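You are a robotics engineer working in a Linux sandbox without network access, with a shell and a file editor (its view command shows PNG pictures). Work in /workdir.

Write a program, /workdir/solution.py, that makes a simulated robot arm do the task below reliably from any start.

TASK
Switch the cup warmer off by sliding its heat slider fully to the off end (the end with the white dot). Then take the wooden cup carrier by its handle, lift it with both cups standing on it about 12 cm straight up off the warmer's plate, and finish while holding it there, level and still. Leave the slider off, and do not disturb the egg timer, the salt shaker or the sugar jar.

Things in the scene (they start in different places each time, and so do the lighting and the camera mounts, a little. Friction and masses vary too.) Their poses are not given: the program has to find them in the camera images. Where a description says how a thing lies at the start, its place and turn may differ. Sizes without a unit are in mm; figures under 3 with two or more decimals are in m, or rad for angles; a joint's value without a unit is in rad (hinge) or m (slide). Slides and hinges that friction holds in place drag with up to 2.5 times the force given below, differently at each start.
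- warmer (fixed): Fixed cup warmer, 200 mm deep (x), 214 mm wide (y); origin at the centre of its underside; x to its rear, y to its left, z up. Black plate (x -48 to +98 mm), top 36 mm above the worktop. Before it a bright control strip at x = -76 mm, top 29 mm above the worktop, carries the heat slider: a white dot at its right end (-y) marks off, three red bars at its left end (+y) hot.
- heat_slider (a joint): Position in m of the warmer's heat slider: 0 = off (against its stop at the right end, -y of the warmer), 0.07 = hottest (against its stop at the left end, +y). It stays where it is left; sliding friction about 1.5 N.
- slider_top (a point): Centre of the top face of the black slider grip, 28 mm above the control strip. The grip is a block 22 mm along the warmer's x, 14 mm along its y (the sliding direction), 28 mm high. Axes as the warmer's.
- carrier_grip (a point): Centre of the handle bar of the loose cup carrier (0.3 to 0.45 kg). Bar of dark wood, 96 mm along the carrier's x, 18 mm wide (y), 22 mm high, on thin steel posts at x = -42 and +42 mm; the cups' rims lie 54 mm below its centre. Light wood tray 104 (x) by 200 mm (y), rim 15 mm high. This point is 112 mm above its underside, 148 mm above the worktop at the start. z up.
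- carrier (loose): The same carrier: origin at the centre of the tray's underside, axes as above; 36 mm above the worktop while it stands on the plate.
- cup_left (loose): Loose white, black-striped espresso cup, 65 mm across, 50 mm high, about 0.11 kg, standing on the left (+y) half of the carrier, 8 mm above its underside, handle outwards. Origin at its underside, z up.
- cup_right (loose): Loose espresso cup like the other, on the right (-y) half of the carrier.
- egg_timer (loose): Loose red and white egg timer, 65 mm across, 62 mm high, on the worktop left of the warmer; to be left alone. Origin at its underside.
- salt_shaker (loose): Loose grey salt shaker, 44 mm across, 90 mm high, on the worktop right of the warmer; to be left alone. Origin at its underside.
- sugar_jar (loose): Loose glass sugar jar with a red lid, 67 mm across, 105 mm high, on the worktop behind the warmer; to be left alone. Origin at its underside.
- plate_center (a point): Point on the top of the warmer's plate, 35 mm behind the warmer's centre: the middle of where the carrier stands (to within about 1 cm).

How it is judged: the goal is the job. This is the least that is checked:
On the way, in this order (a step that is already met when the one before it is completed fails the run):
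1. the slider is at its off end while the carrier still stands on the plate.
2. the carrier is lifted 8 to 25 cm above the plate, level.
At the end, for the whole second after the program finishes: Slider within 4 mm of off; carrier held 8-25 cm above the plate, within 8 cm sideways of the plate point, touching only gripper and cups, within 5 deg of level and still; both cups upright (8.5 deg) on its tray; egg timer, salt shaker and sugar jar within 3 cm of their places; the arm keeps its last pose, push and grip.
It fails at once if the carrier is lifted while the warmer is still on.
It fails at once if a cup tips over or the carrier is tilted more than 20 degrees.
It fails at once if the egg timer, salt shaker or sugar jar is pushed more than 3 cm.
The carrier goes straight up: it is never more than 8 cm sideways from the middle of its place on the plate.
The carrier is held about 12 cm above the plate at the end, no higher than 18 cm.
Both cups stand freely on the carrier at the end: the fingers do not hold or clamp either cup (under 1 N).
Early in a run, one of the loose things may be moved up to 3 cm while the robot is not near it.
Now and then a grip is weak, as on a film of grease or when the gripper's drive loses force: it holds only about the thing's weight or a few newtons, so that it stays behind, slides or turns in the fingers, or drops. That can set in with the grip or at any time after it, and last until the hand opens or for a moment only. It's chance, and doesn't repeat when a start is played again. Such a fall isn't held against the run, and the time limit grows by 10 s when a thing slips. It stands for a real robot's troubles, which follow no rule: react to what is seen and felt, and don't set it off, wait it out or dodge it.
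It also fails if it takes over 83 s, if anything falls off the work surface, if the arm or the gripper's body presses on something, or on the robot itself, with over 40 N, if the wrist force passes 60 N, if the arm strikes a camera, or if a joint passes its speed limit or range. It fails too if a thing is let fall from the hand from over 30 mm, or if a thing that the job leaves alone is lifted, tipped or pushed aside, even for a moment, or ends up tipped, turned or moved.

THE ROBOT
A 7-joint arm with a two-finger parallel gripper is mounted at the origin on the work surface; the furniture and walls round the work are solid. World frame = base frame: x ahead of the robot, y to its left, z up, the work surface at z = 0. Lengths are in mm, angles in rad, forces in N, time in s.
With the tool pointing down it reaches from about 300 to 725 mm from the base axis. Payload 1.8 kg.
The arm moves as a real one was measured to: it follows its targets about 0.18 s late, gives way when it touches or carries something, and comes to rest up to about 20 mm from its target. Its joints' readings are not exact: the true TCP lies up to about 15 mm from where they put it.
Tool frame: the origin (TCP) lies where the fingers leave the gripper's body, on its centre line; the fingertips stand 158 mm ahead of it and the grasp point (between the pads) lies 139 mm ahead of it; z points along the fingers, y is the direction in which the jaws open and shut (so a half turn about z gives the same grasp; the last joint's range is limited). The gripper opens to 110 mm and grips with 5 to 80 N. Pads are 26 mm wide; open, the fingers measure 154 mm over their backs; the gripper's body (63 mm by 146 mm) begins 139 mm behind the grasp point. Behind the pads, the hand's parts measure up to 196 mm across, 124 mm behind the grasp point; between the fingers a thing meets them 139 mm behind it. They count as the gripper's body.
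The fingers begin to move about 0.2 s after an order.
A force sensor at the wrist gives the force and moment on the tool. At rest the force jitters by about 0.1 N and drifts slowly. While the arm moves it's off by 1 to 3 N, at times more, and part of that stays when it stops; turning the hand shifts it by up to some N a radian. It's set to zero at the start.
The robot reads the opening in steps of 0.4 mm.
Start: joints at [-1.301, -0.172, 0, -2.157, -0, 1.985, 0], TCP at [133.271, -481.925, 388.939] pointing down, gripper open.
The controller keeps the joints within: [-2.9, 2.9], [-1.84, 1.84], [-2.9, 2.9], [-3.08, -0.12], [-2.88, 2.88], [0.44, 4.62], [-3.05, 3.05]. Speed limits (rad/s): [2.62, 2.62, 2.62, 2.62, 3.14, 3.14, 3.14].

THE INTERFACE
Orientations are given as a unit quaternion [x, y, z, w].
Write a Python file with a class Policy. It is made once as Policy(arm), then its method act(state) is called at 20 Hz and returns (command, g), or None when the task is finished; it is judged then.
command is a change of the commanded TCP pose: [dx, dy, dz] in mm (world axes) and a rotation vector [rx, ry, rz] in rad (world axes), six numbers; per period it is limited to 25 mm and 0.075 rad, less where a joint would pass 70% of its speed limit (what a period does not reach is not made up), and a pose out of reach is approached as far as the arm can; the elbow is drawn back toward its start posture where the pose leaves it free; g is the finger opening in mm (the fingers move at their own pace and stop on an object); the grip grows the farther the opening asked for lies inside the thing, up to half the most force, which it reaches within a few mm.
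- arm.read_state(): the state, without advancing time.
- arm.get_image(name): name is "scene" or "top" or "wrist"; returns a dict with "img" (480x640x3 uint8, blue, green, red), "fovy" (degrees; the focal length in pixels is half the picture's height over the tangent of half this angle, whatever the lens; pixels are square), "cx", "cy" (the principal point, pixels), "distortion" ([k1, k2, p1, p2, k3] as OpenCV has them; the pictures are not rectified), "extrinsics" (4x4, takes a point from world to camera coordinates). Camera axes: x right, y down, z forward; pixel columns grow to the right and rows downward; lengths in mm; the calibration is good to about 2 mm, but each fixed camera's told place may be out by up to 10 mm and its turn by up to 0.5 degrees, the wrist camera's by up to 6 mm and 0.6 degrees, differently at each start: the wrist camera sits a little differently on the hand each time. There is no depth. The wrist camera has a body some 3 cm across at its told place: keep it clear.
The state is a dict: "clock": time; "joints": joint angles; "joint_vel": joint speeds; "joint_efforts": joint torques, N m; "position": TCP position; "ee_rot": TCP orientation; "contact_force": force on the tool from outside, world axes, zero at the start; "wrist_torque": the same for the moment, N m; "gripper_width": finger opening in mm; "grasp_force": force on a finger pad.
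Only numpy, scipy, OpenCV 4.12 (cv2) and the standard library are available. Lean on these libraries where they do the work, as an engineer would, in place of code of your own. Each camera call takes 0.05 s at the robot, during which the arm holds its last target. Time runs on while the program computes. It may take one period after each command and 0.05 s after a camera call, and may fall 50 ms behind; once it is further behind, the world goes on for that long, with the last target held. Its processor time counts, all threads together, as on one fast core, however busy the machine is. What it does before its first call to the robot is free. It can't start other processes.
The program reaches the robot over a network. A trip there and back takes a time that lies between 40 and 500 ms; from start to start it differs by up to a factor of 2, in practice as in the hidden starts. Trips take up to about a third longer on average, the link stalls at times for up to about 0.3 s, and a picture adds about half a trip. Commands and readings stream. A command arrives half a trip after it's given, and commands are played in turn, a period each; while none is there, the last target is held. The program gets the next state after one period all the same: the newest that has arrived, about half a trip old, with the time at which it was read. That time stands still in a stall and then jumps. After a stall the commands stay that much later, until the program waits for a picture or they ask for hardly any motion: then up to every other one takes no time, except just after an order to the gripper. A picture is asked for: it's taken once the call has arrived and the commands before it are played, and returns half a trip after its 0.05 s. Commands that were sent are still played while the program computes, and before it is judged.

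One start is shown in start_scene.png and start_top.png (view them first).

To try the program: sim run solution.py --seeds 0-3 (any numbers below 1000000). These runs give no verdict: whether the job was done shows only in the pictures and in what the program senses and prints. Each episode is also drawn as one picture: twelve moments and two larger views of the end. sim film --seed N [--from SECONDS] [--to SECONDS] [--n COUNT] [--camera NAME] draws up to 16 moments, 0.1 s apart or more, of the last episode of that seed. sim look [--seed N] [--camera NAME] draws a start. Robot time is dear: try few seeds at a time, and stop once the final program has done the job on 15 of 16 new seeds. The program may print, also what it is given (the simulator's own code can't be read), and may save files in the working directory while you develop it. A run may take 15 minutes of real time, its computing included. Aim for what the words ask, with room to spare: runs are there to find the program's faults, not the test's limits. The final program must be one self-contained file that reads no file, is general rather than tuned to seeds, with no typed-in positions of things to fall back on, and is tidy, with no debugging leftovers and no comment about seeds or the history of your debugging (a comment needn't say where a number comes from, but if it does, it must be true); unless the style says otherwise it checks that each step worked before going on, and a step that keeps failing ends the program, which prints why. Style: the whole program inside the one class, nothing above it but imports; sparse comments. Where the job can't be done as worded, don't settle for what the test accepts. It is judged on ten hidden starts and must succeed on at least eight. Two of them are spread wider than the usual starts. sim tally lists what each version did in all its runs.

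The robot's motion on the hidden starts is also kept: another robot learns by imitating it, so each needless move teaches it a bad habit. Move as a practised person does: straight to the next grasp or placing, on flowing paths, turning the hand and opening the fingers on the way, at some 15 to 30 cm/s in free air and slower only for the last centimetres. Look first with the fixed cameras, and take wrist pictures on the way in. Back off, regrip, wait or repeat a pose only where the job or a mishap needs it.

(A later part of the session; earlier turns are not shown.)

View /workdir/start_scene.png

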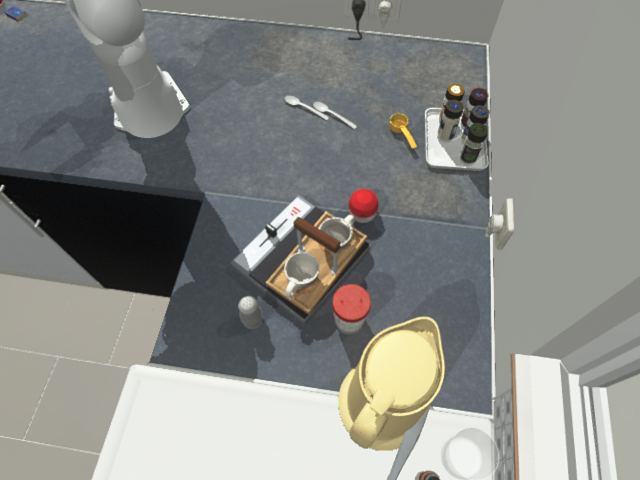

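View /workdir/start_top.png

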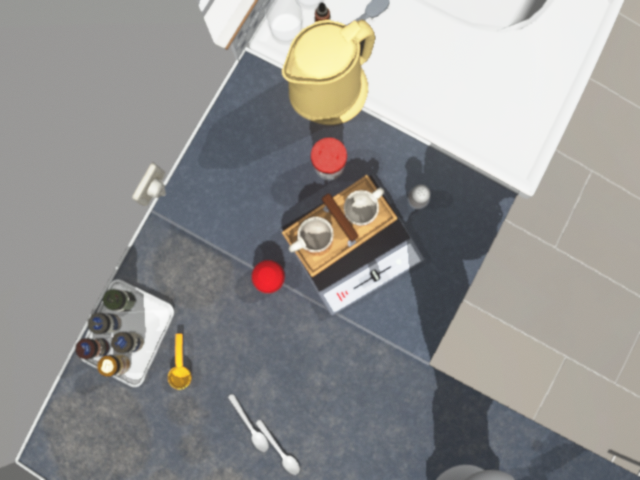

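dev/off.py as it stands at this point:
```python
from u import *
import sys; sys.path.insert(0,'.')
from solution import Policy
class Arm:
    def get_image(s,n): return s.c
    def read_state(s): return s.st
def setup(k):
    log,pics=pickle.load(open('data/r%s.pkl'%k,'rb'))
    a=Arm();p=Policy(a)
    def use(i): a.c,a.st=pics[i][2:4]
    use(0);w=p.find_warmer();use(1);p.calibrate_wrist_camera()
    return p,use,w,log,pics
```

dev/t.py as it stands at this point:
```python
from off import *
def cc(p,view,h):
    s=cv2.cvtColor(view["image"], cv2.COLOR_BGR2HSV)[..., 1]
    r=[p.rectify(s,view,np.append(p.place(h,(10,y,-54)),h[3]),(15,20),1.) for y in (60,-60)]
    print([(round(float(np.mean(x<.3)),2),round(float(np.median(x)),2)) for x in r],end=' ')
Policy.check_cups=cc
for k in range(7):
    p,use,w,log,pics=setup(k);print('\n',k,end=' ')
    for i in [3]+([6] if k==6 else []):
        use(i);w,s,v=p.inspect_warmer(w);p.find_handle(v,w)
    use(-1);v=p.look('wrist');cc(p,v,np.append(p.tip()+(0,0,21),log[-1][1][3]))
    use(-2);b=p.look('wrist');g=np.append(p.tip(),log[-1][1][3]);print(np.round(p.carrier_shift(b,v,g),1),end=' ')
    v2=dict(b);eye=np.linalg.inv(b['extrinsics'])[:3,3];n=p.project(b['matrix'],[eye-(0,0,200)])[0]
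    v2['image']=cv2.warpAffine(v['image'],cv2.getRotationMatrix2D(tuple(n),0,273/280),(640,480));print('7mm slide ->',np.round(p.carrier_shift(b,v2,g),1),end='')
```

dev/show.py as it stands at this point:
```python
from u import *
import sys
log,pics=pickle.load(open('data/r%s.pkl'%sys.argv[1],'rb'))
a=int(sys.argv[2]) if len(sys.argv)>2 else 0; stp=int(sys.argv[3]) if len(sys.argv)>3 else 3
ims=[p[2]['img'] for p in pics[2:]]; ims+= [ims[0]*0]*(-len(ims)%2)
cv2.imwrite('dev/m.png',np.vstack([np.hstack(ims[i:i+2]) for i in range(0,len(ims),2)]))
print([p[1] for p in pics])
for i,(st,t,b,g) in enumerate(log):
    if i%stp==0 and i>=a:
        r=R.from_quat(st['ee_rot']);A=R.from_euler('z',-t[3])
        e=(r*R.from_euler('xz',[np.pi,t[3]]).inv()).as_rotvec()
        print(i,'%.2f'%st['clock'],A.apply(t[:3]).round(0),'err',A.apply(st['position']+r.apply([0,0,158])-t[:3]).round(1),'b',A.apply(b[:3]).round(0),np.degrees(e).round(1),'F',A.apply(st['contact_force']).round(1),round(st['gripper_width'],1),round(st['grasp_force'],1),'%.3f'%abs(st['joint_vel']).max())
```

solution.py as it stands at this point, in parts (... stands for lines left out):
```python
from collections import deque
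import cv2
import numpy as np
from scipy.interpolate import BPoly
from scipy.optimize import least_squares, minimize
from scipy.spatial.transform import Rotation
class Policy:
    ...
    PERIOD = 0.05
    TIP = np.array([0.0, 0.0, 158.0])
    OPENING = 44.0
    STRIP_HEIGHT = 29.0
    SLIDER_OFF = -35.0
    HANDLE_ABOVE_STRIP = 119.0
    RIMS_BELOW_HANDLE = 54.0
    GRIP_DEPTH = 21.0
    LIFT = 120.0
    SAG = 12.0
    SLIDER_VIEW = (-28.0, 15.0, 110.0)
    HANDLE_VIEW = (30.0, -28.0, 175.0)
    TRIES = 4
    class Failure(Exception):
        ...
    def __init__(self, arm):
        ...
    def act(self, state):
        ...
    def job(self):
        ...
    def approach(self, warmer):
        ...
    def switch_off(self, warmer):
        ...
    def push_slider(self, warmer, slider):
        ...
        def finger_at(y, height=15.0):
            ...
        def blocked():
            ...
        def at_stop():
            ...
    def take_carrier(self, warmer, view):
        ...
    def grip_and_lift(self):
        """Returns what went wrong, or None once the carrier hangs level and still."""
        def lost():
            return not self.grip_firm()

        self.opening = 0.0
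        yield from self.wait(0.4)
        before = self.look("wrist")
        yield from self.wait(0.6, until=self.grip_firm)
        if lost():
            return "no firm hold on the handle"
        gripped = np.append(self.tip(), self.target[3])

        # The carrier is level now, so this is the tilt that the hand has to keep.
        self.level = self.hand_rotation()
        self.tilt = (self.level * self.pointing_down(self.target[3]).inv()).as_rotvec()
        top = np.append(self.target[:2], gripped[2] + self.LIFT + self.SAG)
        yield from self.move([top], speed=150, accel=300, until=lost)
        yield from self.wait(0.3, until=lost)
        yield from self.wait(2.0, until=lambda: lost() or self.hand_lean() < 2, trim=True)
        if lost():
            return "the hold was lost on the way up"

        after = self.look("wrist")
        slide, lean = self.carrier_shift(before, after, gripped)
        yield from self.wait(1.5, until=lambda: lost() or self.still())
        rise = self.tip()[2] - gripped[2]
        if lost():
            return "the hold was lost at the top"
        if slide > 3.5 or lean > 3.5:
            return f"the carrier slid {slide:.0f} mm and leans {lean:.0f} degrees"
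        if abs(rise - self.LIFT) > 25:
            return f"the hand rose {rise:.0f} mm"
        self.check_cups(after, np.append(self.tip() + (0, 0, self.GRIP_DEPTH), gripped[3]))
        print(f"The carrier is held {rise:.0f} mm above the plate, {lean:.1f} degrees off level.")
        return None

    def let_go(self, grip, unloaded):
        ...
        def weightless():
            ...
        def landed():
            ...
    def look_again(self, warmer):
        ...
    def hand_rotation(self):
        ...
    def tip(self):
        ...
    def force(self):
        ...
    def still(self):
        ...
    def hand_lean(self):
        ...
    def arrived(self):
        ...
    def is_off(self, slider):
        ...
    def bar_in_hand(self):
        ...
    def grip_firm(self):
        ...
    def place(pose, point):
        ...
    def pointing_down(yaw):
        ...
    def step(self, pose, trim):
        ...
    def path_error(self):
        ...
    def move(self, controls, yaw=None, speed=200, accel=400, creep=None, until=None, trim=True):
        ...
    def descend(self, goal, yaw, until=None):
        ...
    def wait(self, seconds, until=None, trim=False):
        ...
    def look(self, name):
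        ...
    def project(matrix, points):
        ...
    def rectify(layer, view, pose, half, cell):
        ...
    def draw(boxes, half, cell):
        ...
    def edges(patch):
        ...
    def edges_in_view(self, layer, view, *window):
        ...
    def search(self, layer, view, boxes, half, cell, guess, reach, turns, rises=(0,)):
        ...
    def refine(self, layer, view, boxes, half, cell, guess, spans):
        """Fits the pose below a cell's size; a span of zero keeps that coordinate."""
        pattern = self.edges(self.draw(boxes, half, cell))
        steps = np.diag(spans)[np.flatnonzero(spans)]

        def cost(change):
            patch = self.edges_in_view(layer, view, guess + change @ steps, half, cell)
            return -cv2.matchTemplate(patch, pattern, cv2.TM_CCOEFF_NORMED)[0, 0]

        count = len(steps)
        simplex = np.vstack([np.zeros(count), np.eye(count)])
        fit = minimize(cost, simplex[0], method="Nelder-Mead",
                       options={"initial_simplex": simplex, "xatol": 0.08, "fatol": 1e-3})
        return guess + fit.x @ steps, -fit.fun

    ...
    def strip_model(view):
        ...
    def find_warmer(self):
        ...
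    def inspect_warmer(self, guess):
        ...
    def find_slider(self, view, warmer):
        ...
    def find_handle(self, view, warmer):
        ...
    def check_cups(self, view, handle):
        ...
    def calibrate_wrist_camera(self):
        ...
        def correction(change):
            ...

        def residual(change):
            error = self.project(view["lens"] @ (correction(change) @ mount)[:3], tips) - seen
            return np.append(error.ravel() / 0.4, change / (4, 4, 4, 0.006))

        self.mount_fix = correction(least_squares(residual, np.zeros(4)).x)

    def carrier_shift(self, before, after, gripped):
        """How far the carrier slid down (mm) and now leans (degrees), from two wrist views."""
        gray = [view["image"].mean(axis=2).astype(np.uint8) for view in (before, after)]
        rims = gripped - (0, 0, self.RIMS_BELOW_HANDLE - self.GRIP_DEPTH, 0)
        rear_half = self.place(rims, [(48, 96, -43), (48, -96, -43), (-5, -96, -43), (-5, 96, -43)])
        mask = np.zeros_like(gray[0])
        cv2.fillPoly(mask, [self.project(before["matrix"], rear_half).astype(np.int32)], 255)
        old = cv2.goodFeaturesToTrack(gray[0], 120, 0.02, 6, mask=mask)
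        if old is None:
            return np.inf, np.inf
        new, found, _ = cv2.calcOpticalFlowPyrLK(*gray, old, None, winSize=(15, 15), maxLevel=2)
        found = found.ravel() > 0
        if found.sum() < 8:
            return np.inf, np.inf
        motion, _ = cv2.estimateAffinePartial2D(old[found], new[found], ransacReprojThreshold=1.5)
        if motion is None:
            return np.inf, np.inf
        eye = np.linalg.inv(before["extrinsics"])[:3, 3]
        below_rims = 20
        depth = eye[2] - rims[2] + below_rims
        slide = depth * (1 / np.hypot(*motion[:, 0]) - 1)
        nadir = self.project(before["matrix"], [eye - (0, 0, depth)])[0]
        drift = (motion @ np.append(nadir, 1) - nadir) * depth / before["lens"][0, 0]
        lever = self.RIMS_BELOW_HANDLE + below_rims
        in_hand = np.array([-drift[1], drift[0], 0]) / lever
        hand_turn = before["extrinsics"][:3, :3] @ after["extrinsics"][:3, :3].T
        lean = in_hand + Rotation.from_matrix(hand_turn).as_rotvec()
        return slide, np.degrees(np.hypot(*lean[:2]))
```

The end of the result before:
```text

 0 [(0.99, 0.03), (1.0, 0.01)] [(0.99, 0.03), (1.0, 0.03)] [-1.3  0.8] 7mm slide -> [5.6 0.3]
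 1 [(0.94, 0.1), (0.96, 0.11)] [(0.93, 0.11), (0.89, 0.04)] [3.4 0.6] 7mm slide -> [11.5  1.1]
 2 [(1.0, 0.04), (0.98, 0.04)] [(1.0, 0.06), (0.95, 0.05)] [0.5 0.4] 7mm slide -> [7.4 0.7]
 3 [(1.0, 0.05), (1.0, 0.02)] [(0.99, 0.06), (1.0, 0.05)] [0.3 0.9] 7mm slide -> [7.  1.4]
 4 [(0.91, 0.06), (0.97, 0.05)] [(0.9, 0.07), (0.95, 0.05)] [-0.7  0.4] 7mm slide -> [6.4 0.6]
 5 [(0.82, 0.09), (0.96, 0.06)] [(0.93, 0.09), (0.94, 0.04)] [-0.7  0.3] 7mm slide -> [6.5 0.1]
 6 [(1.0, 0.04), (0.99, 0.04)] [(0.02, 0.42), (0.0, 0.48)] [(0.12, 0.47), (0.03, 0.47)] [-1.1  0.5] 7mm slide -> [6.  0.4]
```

```bash
cd /workdir; python3 - <<'E'
s=open('solution.py').read()
def rep(a,b):
    global s
    assert s.count(a)==1,(s.count(a),a)
    s=s.replace(a,b)
rep('''        """Fits the pose below a cell's size; a span of zero keeps that coordinate."""
        pattern = self.edges(self.draw(boxes, half, cell))
''','''        return self.align(layer, view, self.draw(boxes, half, cell), half, cell, guess, spans)

    def align(self, layer, view, reference, half, cell, guess, spans):
        """Fits the pose finely and scores it; a span of zero keeps that coordinate."""
        pattern = self.edges(reference)
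''')
s=s[:s.index("    def carrier_shift")]+'''    def carrier_shift(self, before, after, gripped):
        """How far the carrier slid down (mm) and now leans (degrees), from two wrist views.

        A carrier that sits fast in the fingers looks the same in both, so its rear half,
        which the fingers do not hide, is matched as though the camera had not moved.
        """
        lever = self.RIMS_BELOW_HANDLE + 15
        rear = np.append(self.place(gripped, (36, 0, self.GRIP_DEPTH - lever)), gripped[3])
        half, cell = (15, 84), 1.0
        old, new = (np.log(view["image"][..., 0] + 15) for view in (before, after))
        reference = self.rectify(old, before, rear, half, cell)
        moved, score = self.align(new, before, reference, half, cell, rear, (2, 2, -5, 0))
        if score < 0.5:
            return np.inf, np.inf
        shift = (moved - rear)[:3]
        hand_turn = after["extrinsics"][:3, :3].T @ before["extrinsics"][:3, :3]
        lean = np.cross((0, 0, -1), shift) / lever + Rotation.from_matrix(hand_turn).as_rotvec()
        return -shift[2], np.degrees(np.hypot(*lean[:2]))
'''
open('solution.py','w').write(s)
E
cat > dev/t.py <<'E'
from off import *
oa=Policy.align
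for k in range(7):
    p,use,w,log,pics=setup(k);print('\n',k,end=' ')
    def al(*a): r=oa(p,*a);print('s%.2f'%r[1],end='');return r
    p.align=al
    use(-1);v=p.look('wrist')
    use(-2);b=p.look('wrist');g=np.append(p.tip(),log[-1][1][3]);print(np.round(p.carrier_shift(b,v,g),1),end=' ')
    v2=dict(v);eye=np.linalg.inv(b['extrinsics'])[:3,3];n=p.project(b['matrix'],[eye-(0,0,200)])[0]
    for d in (5,15,25):
        v2['image']=cv2.warpAffine(v['image'],cv2.getRotationMatrix2D(tuple(n),0,270/(270+d)),(640,480));print(d,'->',np.round(p.carrier_shift(b,v2,g),1),end=' ')
    v2['image']=np.roll(v['image'],8,0);print('tilt4',np.round(p.carrier_shift(b,v2,g),1),end=' ')
cv2.imwrite('dev/m.png',cv2.resize(p.rectify(b['image'],b,np.append(p.place(g,(36,0,-48)),g[3]),(15,84),1.),None,fx=4,fy=4))
E
python3 dev/t.py
cat > dev/faultC.txt <<'E'
Logged=Policy
class Policy(Logged):
    m=0;c=0
    def grip_and_lift(s):
        s.m+=1
        return (yield from super().grip_and_lift())
    def grip_firm(s):
        return s.bar_in_hand() if s.m==1 else super().grip_firm()
    def act(s,st):
        r=super().act(st)
        if r and s.m==1 and s.level is not None and s.c<9:
            s.c+=1; r=(r[0],19.)
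        return r
E
cat solution.py dev/wrap.txt dev/faultC.txt > dev/faultC.py; sim run dev/faultC.py --seeds 8; python3 dev/show.py 7 1000
```

View /workdir/dev/m.png

```text

 0 s0.92[-1.3  0.6] s0.925 -> [3.8 0.6] s0.9215 -> [13.9  0.6] s0.9225 -> [24.2  0.6] s0.13tilt4 [inf inf] 
 1 s0.89[-1.9  0.6] s0.895 -> [3.2 0.6] s0.8915 -> [14.5  0.6] s0.8925 -> [24.5  0.6] s0.13tilt4 [inf inf] 
 2 s0.95[-0.6  0.5] s0.945 -> [4.7 0.5] s0.9415 -> [15.4  0.4] s0.9425 -> [25.2  0.6] s0.14tilt4 [inf inf] 
 3 s0.89[0.4 0.5] s0.895 -> [5.7 0.6] s0.8915 -> [15.9  0.6] s0.3625 -> [inf inf] s0.89tilt4 [-0.8  3.7] 
 4 s0.93[0.8 0.4] s0.935 -> [5.6 0.4] s0.9215 -> [16.4  0.4] s0.5025 -> [inf inf] s0.07tilt4 [inf inf] 
 5 s0.97[0.4 0.3] s0.975 -> [5.9 0.3] s0.9715 -> [16.2  0.3] s0.9725 -> [26.3  0.3] s0.20tilt4 [inf inf] 
 6 s0.94[-0.9  0.4] s0.945 -> [4.2 0.4] s0.9415 -> [13.9  0.4] s0.4525 -> [inf inf] s0.26tilt4 [inf inf] seed 8: ran (20.78 s, 0.24 s of it while the program computed)
  peaks (forces smoothed over 0.04 s; joint_speed as a share of its limit): {'wrist_N': 12.5, 'joint_speed': 0.21}
  printed:
    0 fit [410.43, 136.96, 29.0, 0.54] 0.78
    62 fit [417.11, 133.85, 25.04, 0.54] 0.8
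    slider 21.630353311423427
    142 fit [415.53, 132.76, 20.08, 0.53] 0.68
    slider -34.977857410585
    The slider is 0.0 mm from off.
    142 fit [515.24, 195.47, 139.08, 0.49] 0.78
    shift [inf inf] hand lean 0.6 rise 117
    Grip failed: the carrier slid inf mm and leans inf degrees.
    shift [-1.3  0.6] hand lean 0.2 rise 116
    The carrier is held 116 mm above the plate, 0.6 degrees off level.
    log 7 end [516.2 194.3 235.5] [ 6.3  2.2 -6. ]
seed 8 drawn, picture: /workdir/pics/film_21_8.png
1 run
[0, 0, 62, 142, 184, 218, 280, 314]
[ WARN:0@5.436] global loadsave.cpp:1063 imwrite_ Unsupported depth image for selected encoder is fallbacked to CV_8U.
```

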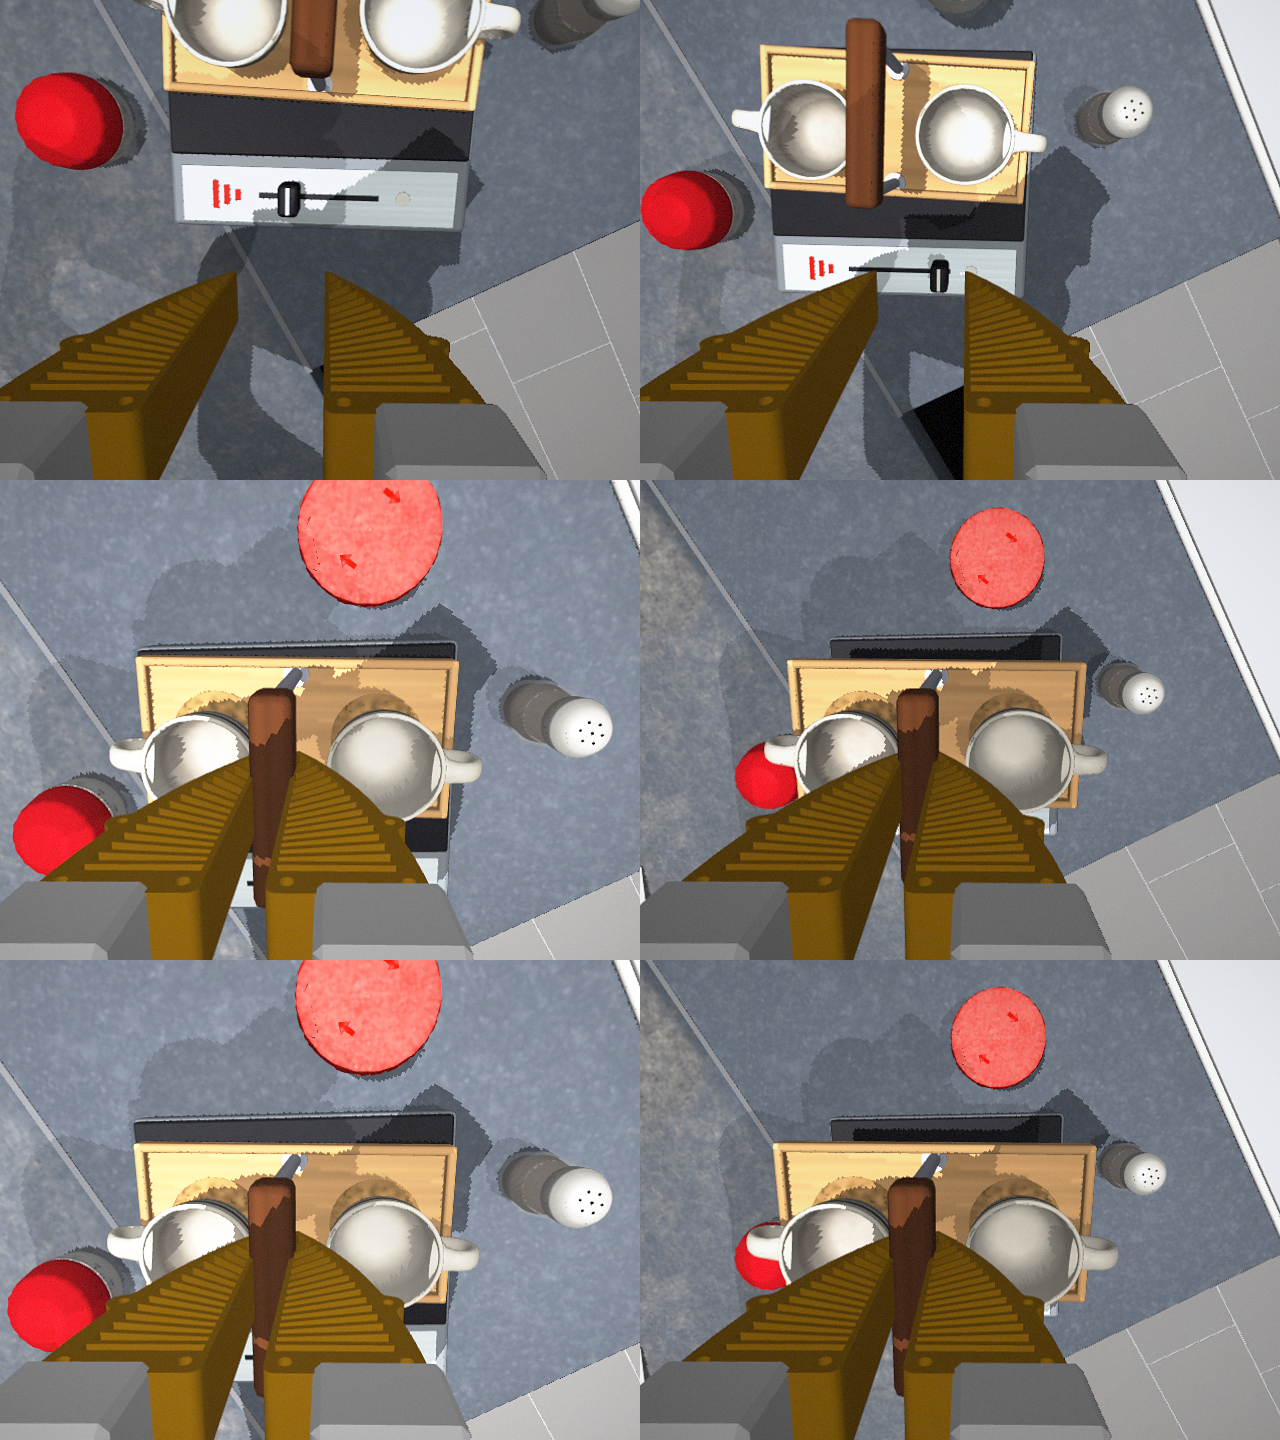

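```bash
cd /workdir; python3 - <<'E'
s=open('solution.py').read()
def rep(a,b):
    global s
    assert s.count(a)==1,(s.count(a),a)
    s=s.replace(a,b)
rep("        half, cell = (15, 84), 1.0\n","        half, moved = (15, 84), rear\n")
rep('''        reference = self.rectify(old, before, rear, half, cell)
        moved, score = self.align(new, before, reference, half, cell, rear, (2, 2, -5, 0))
''','''        for cell in (3.0, 1.0):
            reference = self.rectify(old, before, rear, half, cell)
            spans = cell * np.array([1, 1, -3, 0])
            moved, score = self.align(new, before, reference, half, cell, moved, spans)
''')
rep('''f"the carrier slid {slide:.0f} mm and leans {lean:.0f} degrees"''','''"the carrier slid or turned in the fingers"''')
open('solution.py','w').write(s)
E
sed -i '/^cv2.imwrite/d; s/print(.s%.2f.%r\[1\],end=..);//' dev/t.py; python3 dev/t.py; echo; awk 'length>100' solution.py; sim run solution.py --seeds 100-107
```

```text

 0 [-1.3  0.5] 5 -> [4.  0.5] 15 -> [13.9  0.6] 25 -> [24.3  0.5] tilt4 [-2.5  3.3] 
 1 [-1.6  0.6] 5 -> [3.5 0.6] 15 -> [14.4  0.6] 25 -> [24.8  0.5] tilt4 [-3.1  3.2] 
 2 [-0.4  0.5] 5 -> [4.7 0.5] 15 -> [15.4  0.4] 25 -> [25.3  0.6] tilt4 [-1.9  3.3] 
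 3 [0.4 0.5] 5 -> [5.4 0.5] 15 -> [15.8  0.5] 25 -> [25.9  0.6] tilt4 [-0.8  3.7] 
 4 [0.9 0.4] 5 -> [6.1 0.4] 15 -> [16.4  0.4] 25 -> [26.6  0.4] tilt4 [-0.5  3.4] 
 5 [0.3 0.3] 5 -> [5.6 0.3] 15 -> [16.1  0.3] 25 -> [26.6  0.3] tilt4 [-0.8  3.5] 
 6 [-0.9  0.4] 5 -> [4.  0.4] 15 -> [14.2  0.4] 25 -> [24.6  0.4] tilt4 [-2.   3.3] 
seed 100: ran (17.11 s, 0.35 s of it while the program computed)
  peaks (forces smoothed over 0.04 s; joint_speed as a share of its limit): {'wrist_N': 11.71, 'joint_speed': 0.24}
  printed:
    The slider is -0.1 mm from off.
    The carrier is held 118 mm above the plate, 0.9 degrees off level.
seed 101: ran (17.85 s, 0.29 s of it while the program computed)
  peaks (forces smoothed over 0.04 s; joint_speed as a share of its limit): {'wrist_N': 10.93, 'joint_speed': 0.24}
  printed:
    The slider is 0.3 mm from off.
    The carrier is held 116 mm above the plate, 0.3 degrees off level.
seed 102: ran (17.34 s, 0.28 s of it while the program computed)
  peaks (forces smoothed over 0.04 s; joint_speed as a share of its limit): {'wrist_N': 10.41, 'joint_speed': 0.23}
  printed:
    The slider is 0.1 mm from off.
    The carrier is held 116 mm above the plate, 0.3 degrees off level.
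seed 103: ran (14.85 s, 0.3 s of it while the program computed)
  peaks (forces smoothed over 0.04 s; joint_speed as a share of its limit): {'wrist_N': 11.65, 'joint_speed': 0.2}
  printed:
    The slider is -0.0 mm from off.
    The carrier is held 118 mm above the plate, 0.7 degrees off level.
seed 104: ran (17.44 s, 0.25 s of it while the program computed)
  peaks (forces smoothed over 0.04 s; joint_speed as a share of its limit): {'wrist_N': 11.55, 'joint_speed': 0.22}
  printed:
    The slider is -0.2 mm from off.
    The carrier is held 115 mm above the plate, 0.4 degrees off level.
seed 105: ran (20.93 s, 0.32 s of it while the program computed)
  peaks (forces smoothed over 0.04 s; joint_speed as a share of its limit): {'wrist_N': 9.0, 'joint_speed': 0.23}
  printed:
    The slider is 0.1 mm from off.
    Grip failed: the carrier slid or turned in the fingers.
    The carrier is held 117 mm above the plate, 0.3 degrees off level.
seed 106: ran (16.16 s, 0.33 s of it while the program computed)
  peaks (forces smoothed over 0.04 s; joint_speed as a share of its limit): {'wrist_N': 9.68, 'joint_speed': 0.23}
  printed:
    The slider is -0.4 mm from off.
    The carrier is held 117 mm above the plate, 0.4 degrees off level.
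seed 107: ran (31.13 s, 0.42 s of it while the program computed)
  peaks (forces smoothed over 0.04 s; joint_speed as a share of its limit): {'wrist_N': 13.34, 'joint_speed': 0.26}
  printed:
    The slider is -0.3 mm from off.
    Grip failed: the hold was lost on the way up.
    Grip failed: the carrier slid or turned in the fingers.
    The carrier is held 118 mm above the plate, 0.5 degrees off level.
seed 100 drawn, picture: /workdir/pics/film_29_100.png
seed 101 drawn, picture: /workdir/pics/film_29_101.png
seed 102 drawn, picture: /workdir/pics/film_29_102.png
seed 103 drawn, picture: /workdir/pics/film_29_103.png
seed 104 drawn, picture: /workdir/pics/film_29_104.png
seed 105 drawn, picture: /workdir/pics/film_29_105.png
seed 106 drawn, picture: /workdir/pics/film_29_106.png
seed 107 drawn, picture: /workdir/pics/film_29_107.png
8 run
```

```bash
cd /workdir; sim film --seed 105 --from 11 --to 21 --n 16 --camera wrist; sim film --seed 107 --from 12 --to 31 --n 16 --camera wrist
```

View /workdir/pics/film_29_107.png

```text
picture: /workdir/pics/part_0_105.png
picture: /workdir/pics/part_1_107.png
```

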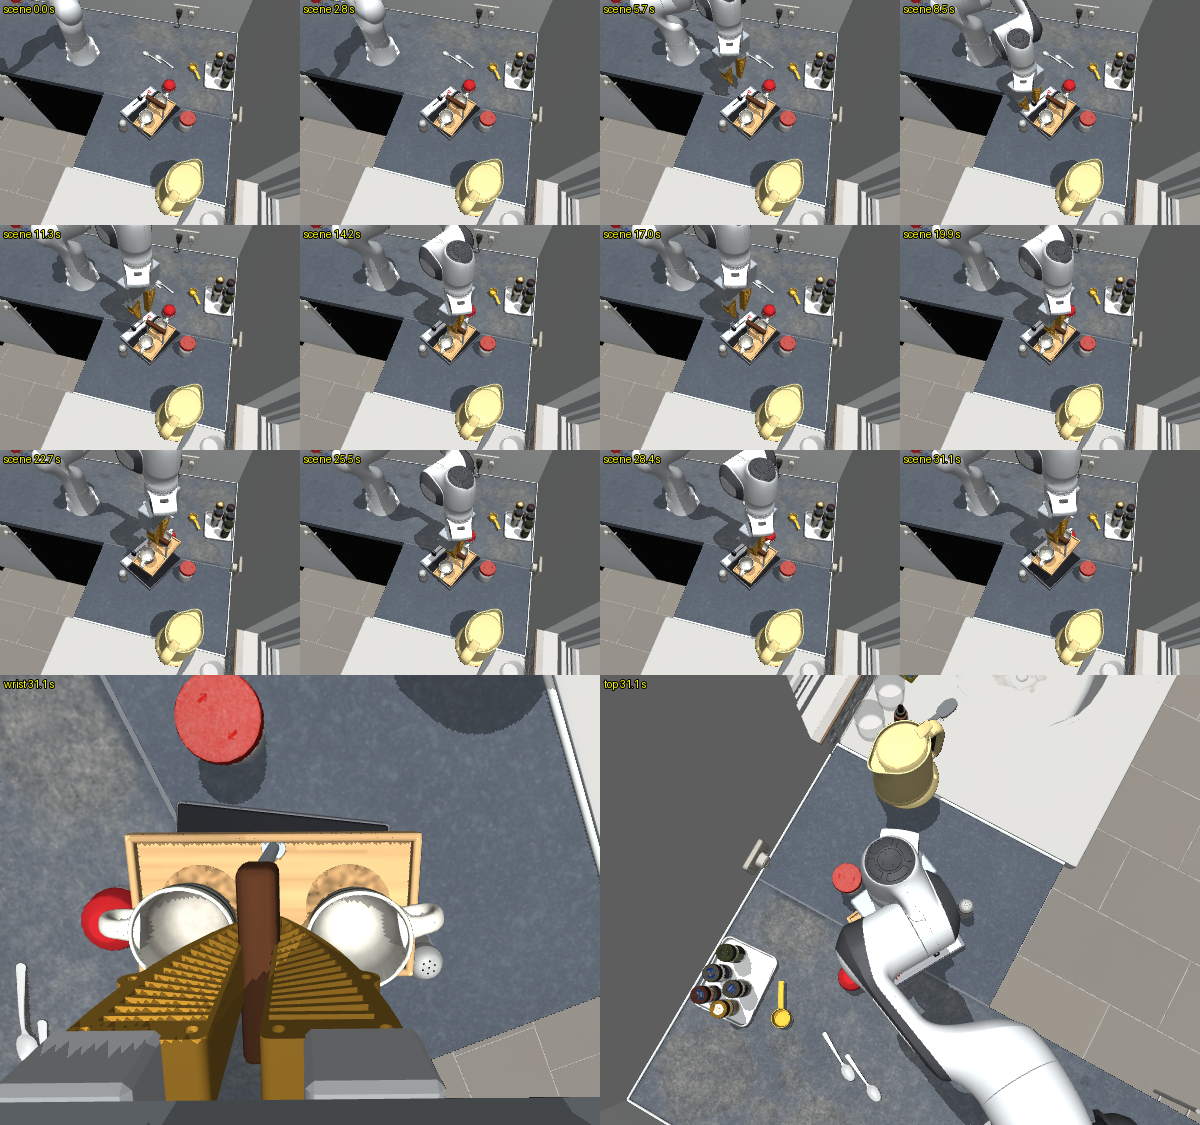

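View /workdir/pics/part_0_105.png

View /workdir/pics/part_1_107.png

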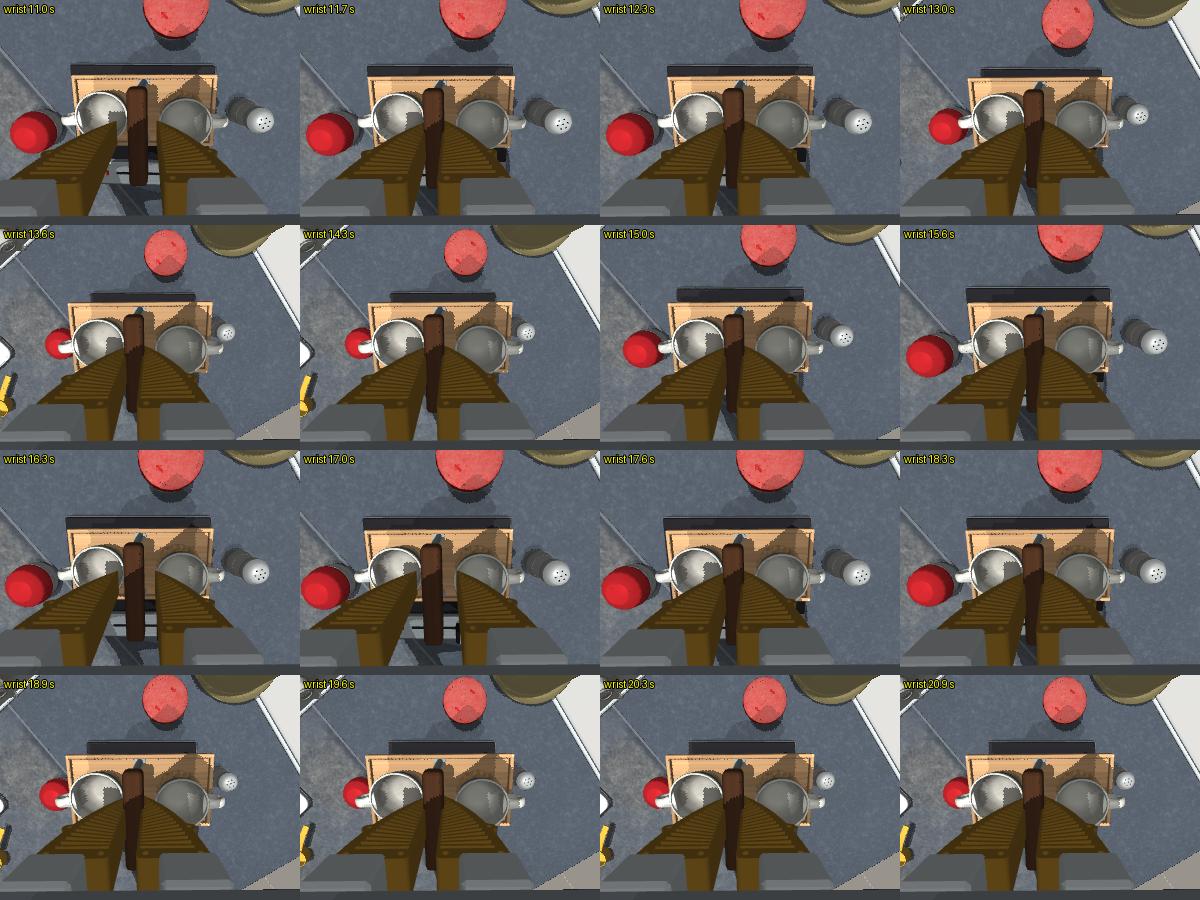

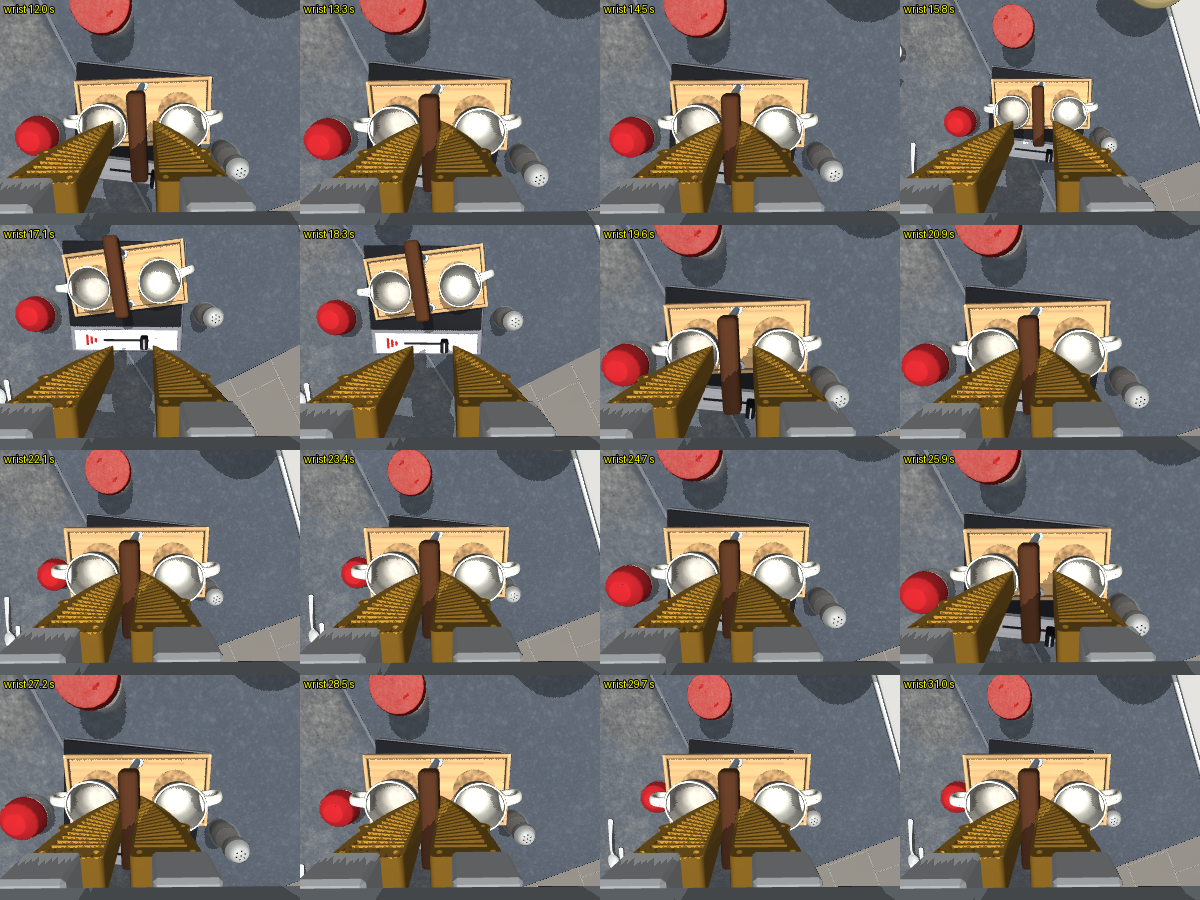

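```bash
cd /workdir; cat solution.py dev/wrap.txt > dev/logged.py; sim run dev/logged.py --seeds 105;  sim run dev/logged.py --seeds 107
```

```text
seed 105: ran (15.33 s, 0.31 s of it while the program computed)
  peaks (forces smoothed over 0.04 s; joint_speed as a share of its limit): {'wrist_N': 8.99, 'joint_speed': 0.23}
  printed:
    0 fit [483.07, 296.65, 29.0, 0.4] 0.78
    71 fit [482.21, 275.56, 24.93, 0.39] 0.8
    slider 11.59153889893011
    147 fit [481.45, 274.91, 20.67, 0.38] 0.68
    slider -34.96836036682386
    The slider is 0.0 mm from off.
    147 fit [582.05, 316.55, 139.67, 0.4] 0.83
    shift [-0.7  0.4] hand lean 0.5 rise 115
    The carrier is held 115 mm above the plate, 0.4 degrees off level.
    log 8 end [586.6 317.2 235.6] [-3.5 -2.5 -6.1]
seed 105 drawn, picture: /workdir/pics/film_30_105.png
1 run
seed 107: ran (17.42 s, 0.32 s of it while the program computed)
  peaks (forces smoothed over 0.04 s; joint_speed as a share of its limit): {'wrist_N': 13.35, 'joint_speed': 0.22}
  printed:
    0 fit [389.67, 212.68, 29.0, 0.51] 0.82
    64 fit [397.04, 216.93, 23.97, 0.5] 0.8
    slider 7.59804363027807
    143 fit [395.72, 216.7, 19.21, 0.5] 0.64
    slider -35.38686038971487
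    The slider is -0.4 mm from off.
    143 fit [495.82, 269.49, 138.21, 0.66] 0.8
    shift [2.2 0.3] hand lean 0.6 rise 117
    The carrier is held 117 mm above the plate, 0.3 degrees off level.
    log 9 end [500.1 268.5 237.8] [ 0.1  3.5 -5.9]
seed 107 drawn, picture: /workdir/pics/film_31_107.png
1 run
```

```bash
cd /workdir; cat > dev/t.py <<'E'
from off import *
def fake(v,f):
    v=dict(v);v['image']=(np.exp(f(v['image']))-15)[...,None].astype(np.float32);return v
L={'blue':lambda i:np.log(i[...,0]+15),'b/r':lambda i:np.log((i[...,0]+10)/(i[...,2]+10))+4,'b/r x2':lambda i:2*np.log((i[...,0]+10)/(i[...,2]+10))+4,'sat':lambda i:2*cv2.cvtColor(i+5,cv2.COLOR_BGR2HSV)[...,1]+3}
oa=Policy.align
for k,(i,j) in [(k,(-2,-1)) for k in range(10)]+[(7,(4,5))]:
    p,use,w,log,pics=setup(k);print('\n',k,end=' ')
    sc=[]
    def al(*a): r=oa(p,*a);sc.append(r[1]);return r
    p.align=al
    use(j);v=p.look('wrist')
    use(i);b=p.look('wrist');g=np.append(p.tip(),log[-1][1][3])
    for n,f in L.items(): print(n,np.round(p.carrier_shift(fake(b,f),fake(v,f),g),1),'%.2f'%sc[-1],end=' | ')
    if k==9: cv2.imwrite('dev/m.png',cv2.resize(np.vstack([b['image'][150:330,100:480],v['image'][150:330,100:480],abs(b['image']-v['image'])[150:330,100:480]*2]).clip(0,255).astype(np.uint8),None,fx=2.5,fy=2.5))
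E
python3 dev/t.py
```

View /workdir/dev/m.png

```text

 0 blue [-1.3  0.5] 0.92 | b/r [0.2 0.7] 0.97 | b/r x2 [0.1 0.6] 0.96 | sat [0.  0.6] 0.97 | 
 1 blue [-1.6  0.6] 0.89 | b/r [0.6 0.9] 0.95 | b/r x2 [1.2 1. ] 0.94 | sat [0.9 0.9] 0.95 | 
 2 blue [-0.4  0.5] 0.95 | b/r [-0.1  0.5] 0.96 | b/r x2 [-0.2  0.5] 0.96 | sat [-0.1  0.5] 0.96 | 
 3 blue [0.4 0.5] 0.89 | b/r [0.4 0.7] 0.95 | b/r x2 [0.4 0.7] 0.95 | sat [0.2 0.7] 0.95 | 
 4 blue [0.9 0.4] 0.93 | b/r [0.3 0.6] 0.94 | b/r x2 [0.3 0.6] 0.93 | sat [0.2 0.6] 0.94 | 
 5 blue [0.3 0.3] 0.97 | b/r [-0.8  0.4] 0.96 | b/r x2 [-0.3  0.4] 0.95 | sat [-0.3  0.4] 0.97 | 
 6 blue [-0.9  0.4] 0.94 | b/r [1.1 0.4] 0.94 | b/r x2 [0.8 0.4] 0.92 | sat [1.1 0.4] 0.94 | 
 7 blue [-1.3  0.6] 0.95 | b/r [2.  0.3] 0.82 | b/r x2 [2.9 0.3] 0.80 | sat [2.1 0.4] 0.80 | 
 8 blue [-0.7  0.4] 0.89 | b/r [0.3 0.7] 0.92 | b/r x2 [0.3 0.7] 0.91 | sat [-0.1  0.6] 0.93 | 
 9 blue [2.2 0.3] 0.84 | b/r [2.7 0.5] 0.93 | b/r x2 [2.4 0.5] 0.92 | sat [2.6 0.5] 0.93 | 
 7 blue [17.8  2.4] 0.82 | b/r [21.   2.8] 0.87 | b/r x2 [20.7  2.7] 0.85 | sat [21.5  2.8] 0.88 |
```

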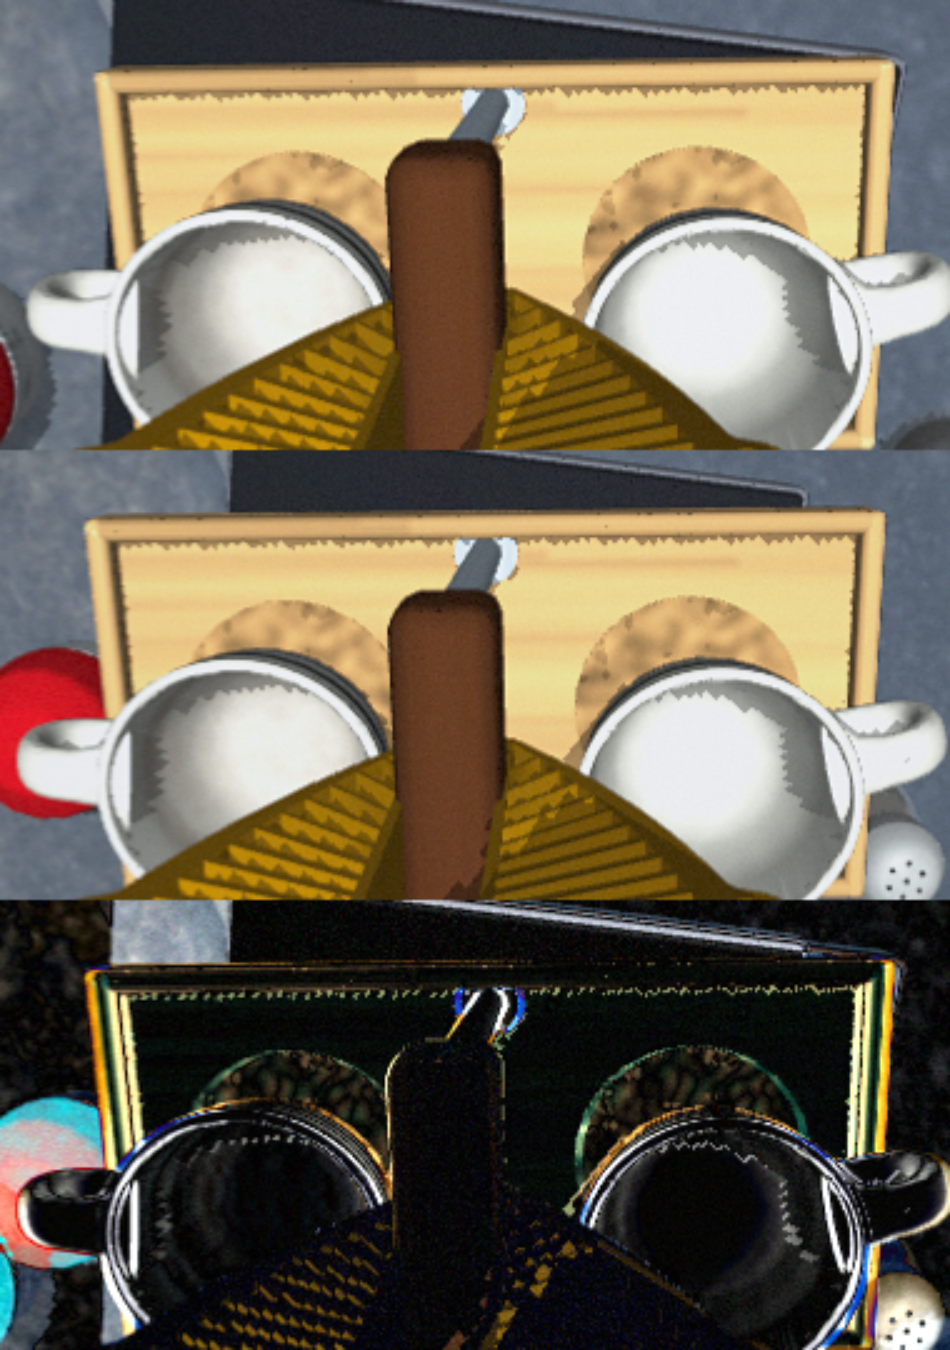

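```bash
cd /workdir; python3 - <<'E'
s=open('solution.py').read()
def rep(a,b):
    global s
    assert s.count(a)==1,(s.count(a),a)
    s=s.replace(a,b)
rep('''        old, new = (np.log(view["image"][..., 0] + 15) for view in (before, after))
''','''        old, new = (2 * cv2.cvtColor(view["image"] + 5, cv2.COLOR_BGR2HSV)[..., 1]
                    for view in (before, after))
        column = round(self.project(before["matrix"], [gripped[:3]])[0, 0])
        cups_and_tray = dict(before, inside=before["inside"].copy())
        cups_and_tray["inside"][:, column - 45:column + 40] = 0
''')
rep("self.align(new, before, reference","self.align(new, cups_and_tray, reference")
open('dev/sol2.py','w').write(s)
E
cat > dev/t.py <<'E'
from off import *
import sol2
oa=Policy.align
for k,(i,j) in [(k,(-2,-1)) for k in range(10)]+[(7,(4,5))]:
    p,use,w,log,pics=setup(k);print('\n',k,end=' ')
    sc=[]
    def al(*a): r=oa(p,*a);sc.append(r[1]);return r
    p.align=al
    use(j);v=p.look('wrist')
    use(i);b=p.look('wrist');g=np.append(p.tip(),log[-1][1][3])
    print(np.round(sol2.Policy.carrier_shift(p,b,v,g),1),'%.2f'%sc[-1],end=' | ')
    v2=dict(v);eye=np.linalg.inv(b['extrinsics'])[:3,3];n=p.project(b['matrix'],[eye-(0,0,200)])[0]
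    for d in (7,20):
        v2['image']=cv2.warpAffine(v['image'],cv2.getRotationMatrix2D(tuple(n),0,270/(270+d)),(640,480));print(d,'->',np.round(sol2.Policy.carrier_shift(p,b,v2,g),1),end=' ')
E
python3 dev/t.py
```

```text

 0 [-0.2  0.7] 0.83 | 7 -> [7.  0.7] 20 -> [20.4  0.7] 
 1 [-0.7  0.8] 0.71 | 7 -> [7.2 0.7] 20 -> [20.2  1.1] 
 2 [0.  0.5] 0.80 | 7 -> [7.1 0.5] 20 -> [20.6  0.5] 
 3 [-0.4  0.9] 0.80 | 7 -> [6.7 0.9] 20 -> [20.   0.8] 
 4 [0.  0.7] 0.79 | 7 -> [7.3 0.6] 20 -> [20.7  0.7] 
 5 [-0.5  0.4] 0.83 | 7 -> [6.8 0.4] 20 -> [20.8  0.3] 
 6 [inf inf] 0.49 | 7 -> [inf inf] 20 -> [inf inf] 
 7 [inf inf] 0.44 | 7 -> [inf inf] 20 -> [inf inf] 
 8 [0.4 0.8] 0.81 | 7 -> [7.4 0.8] 20 -> [20.8  0.8] 
 9 [-0.2  1.1] 0.58 | 7 -> [7. 1.] 20 -> [20.5  1.1] 
 7 [21.1  2.8] 0.66 | 7 -> [28.4  2.7] 20 -> [inf inf]
```

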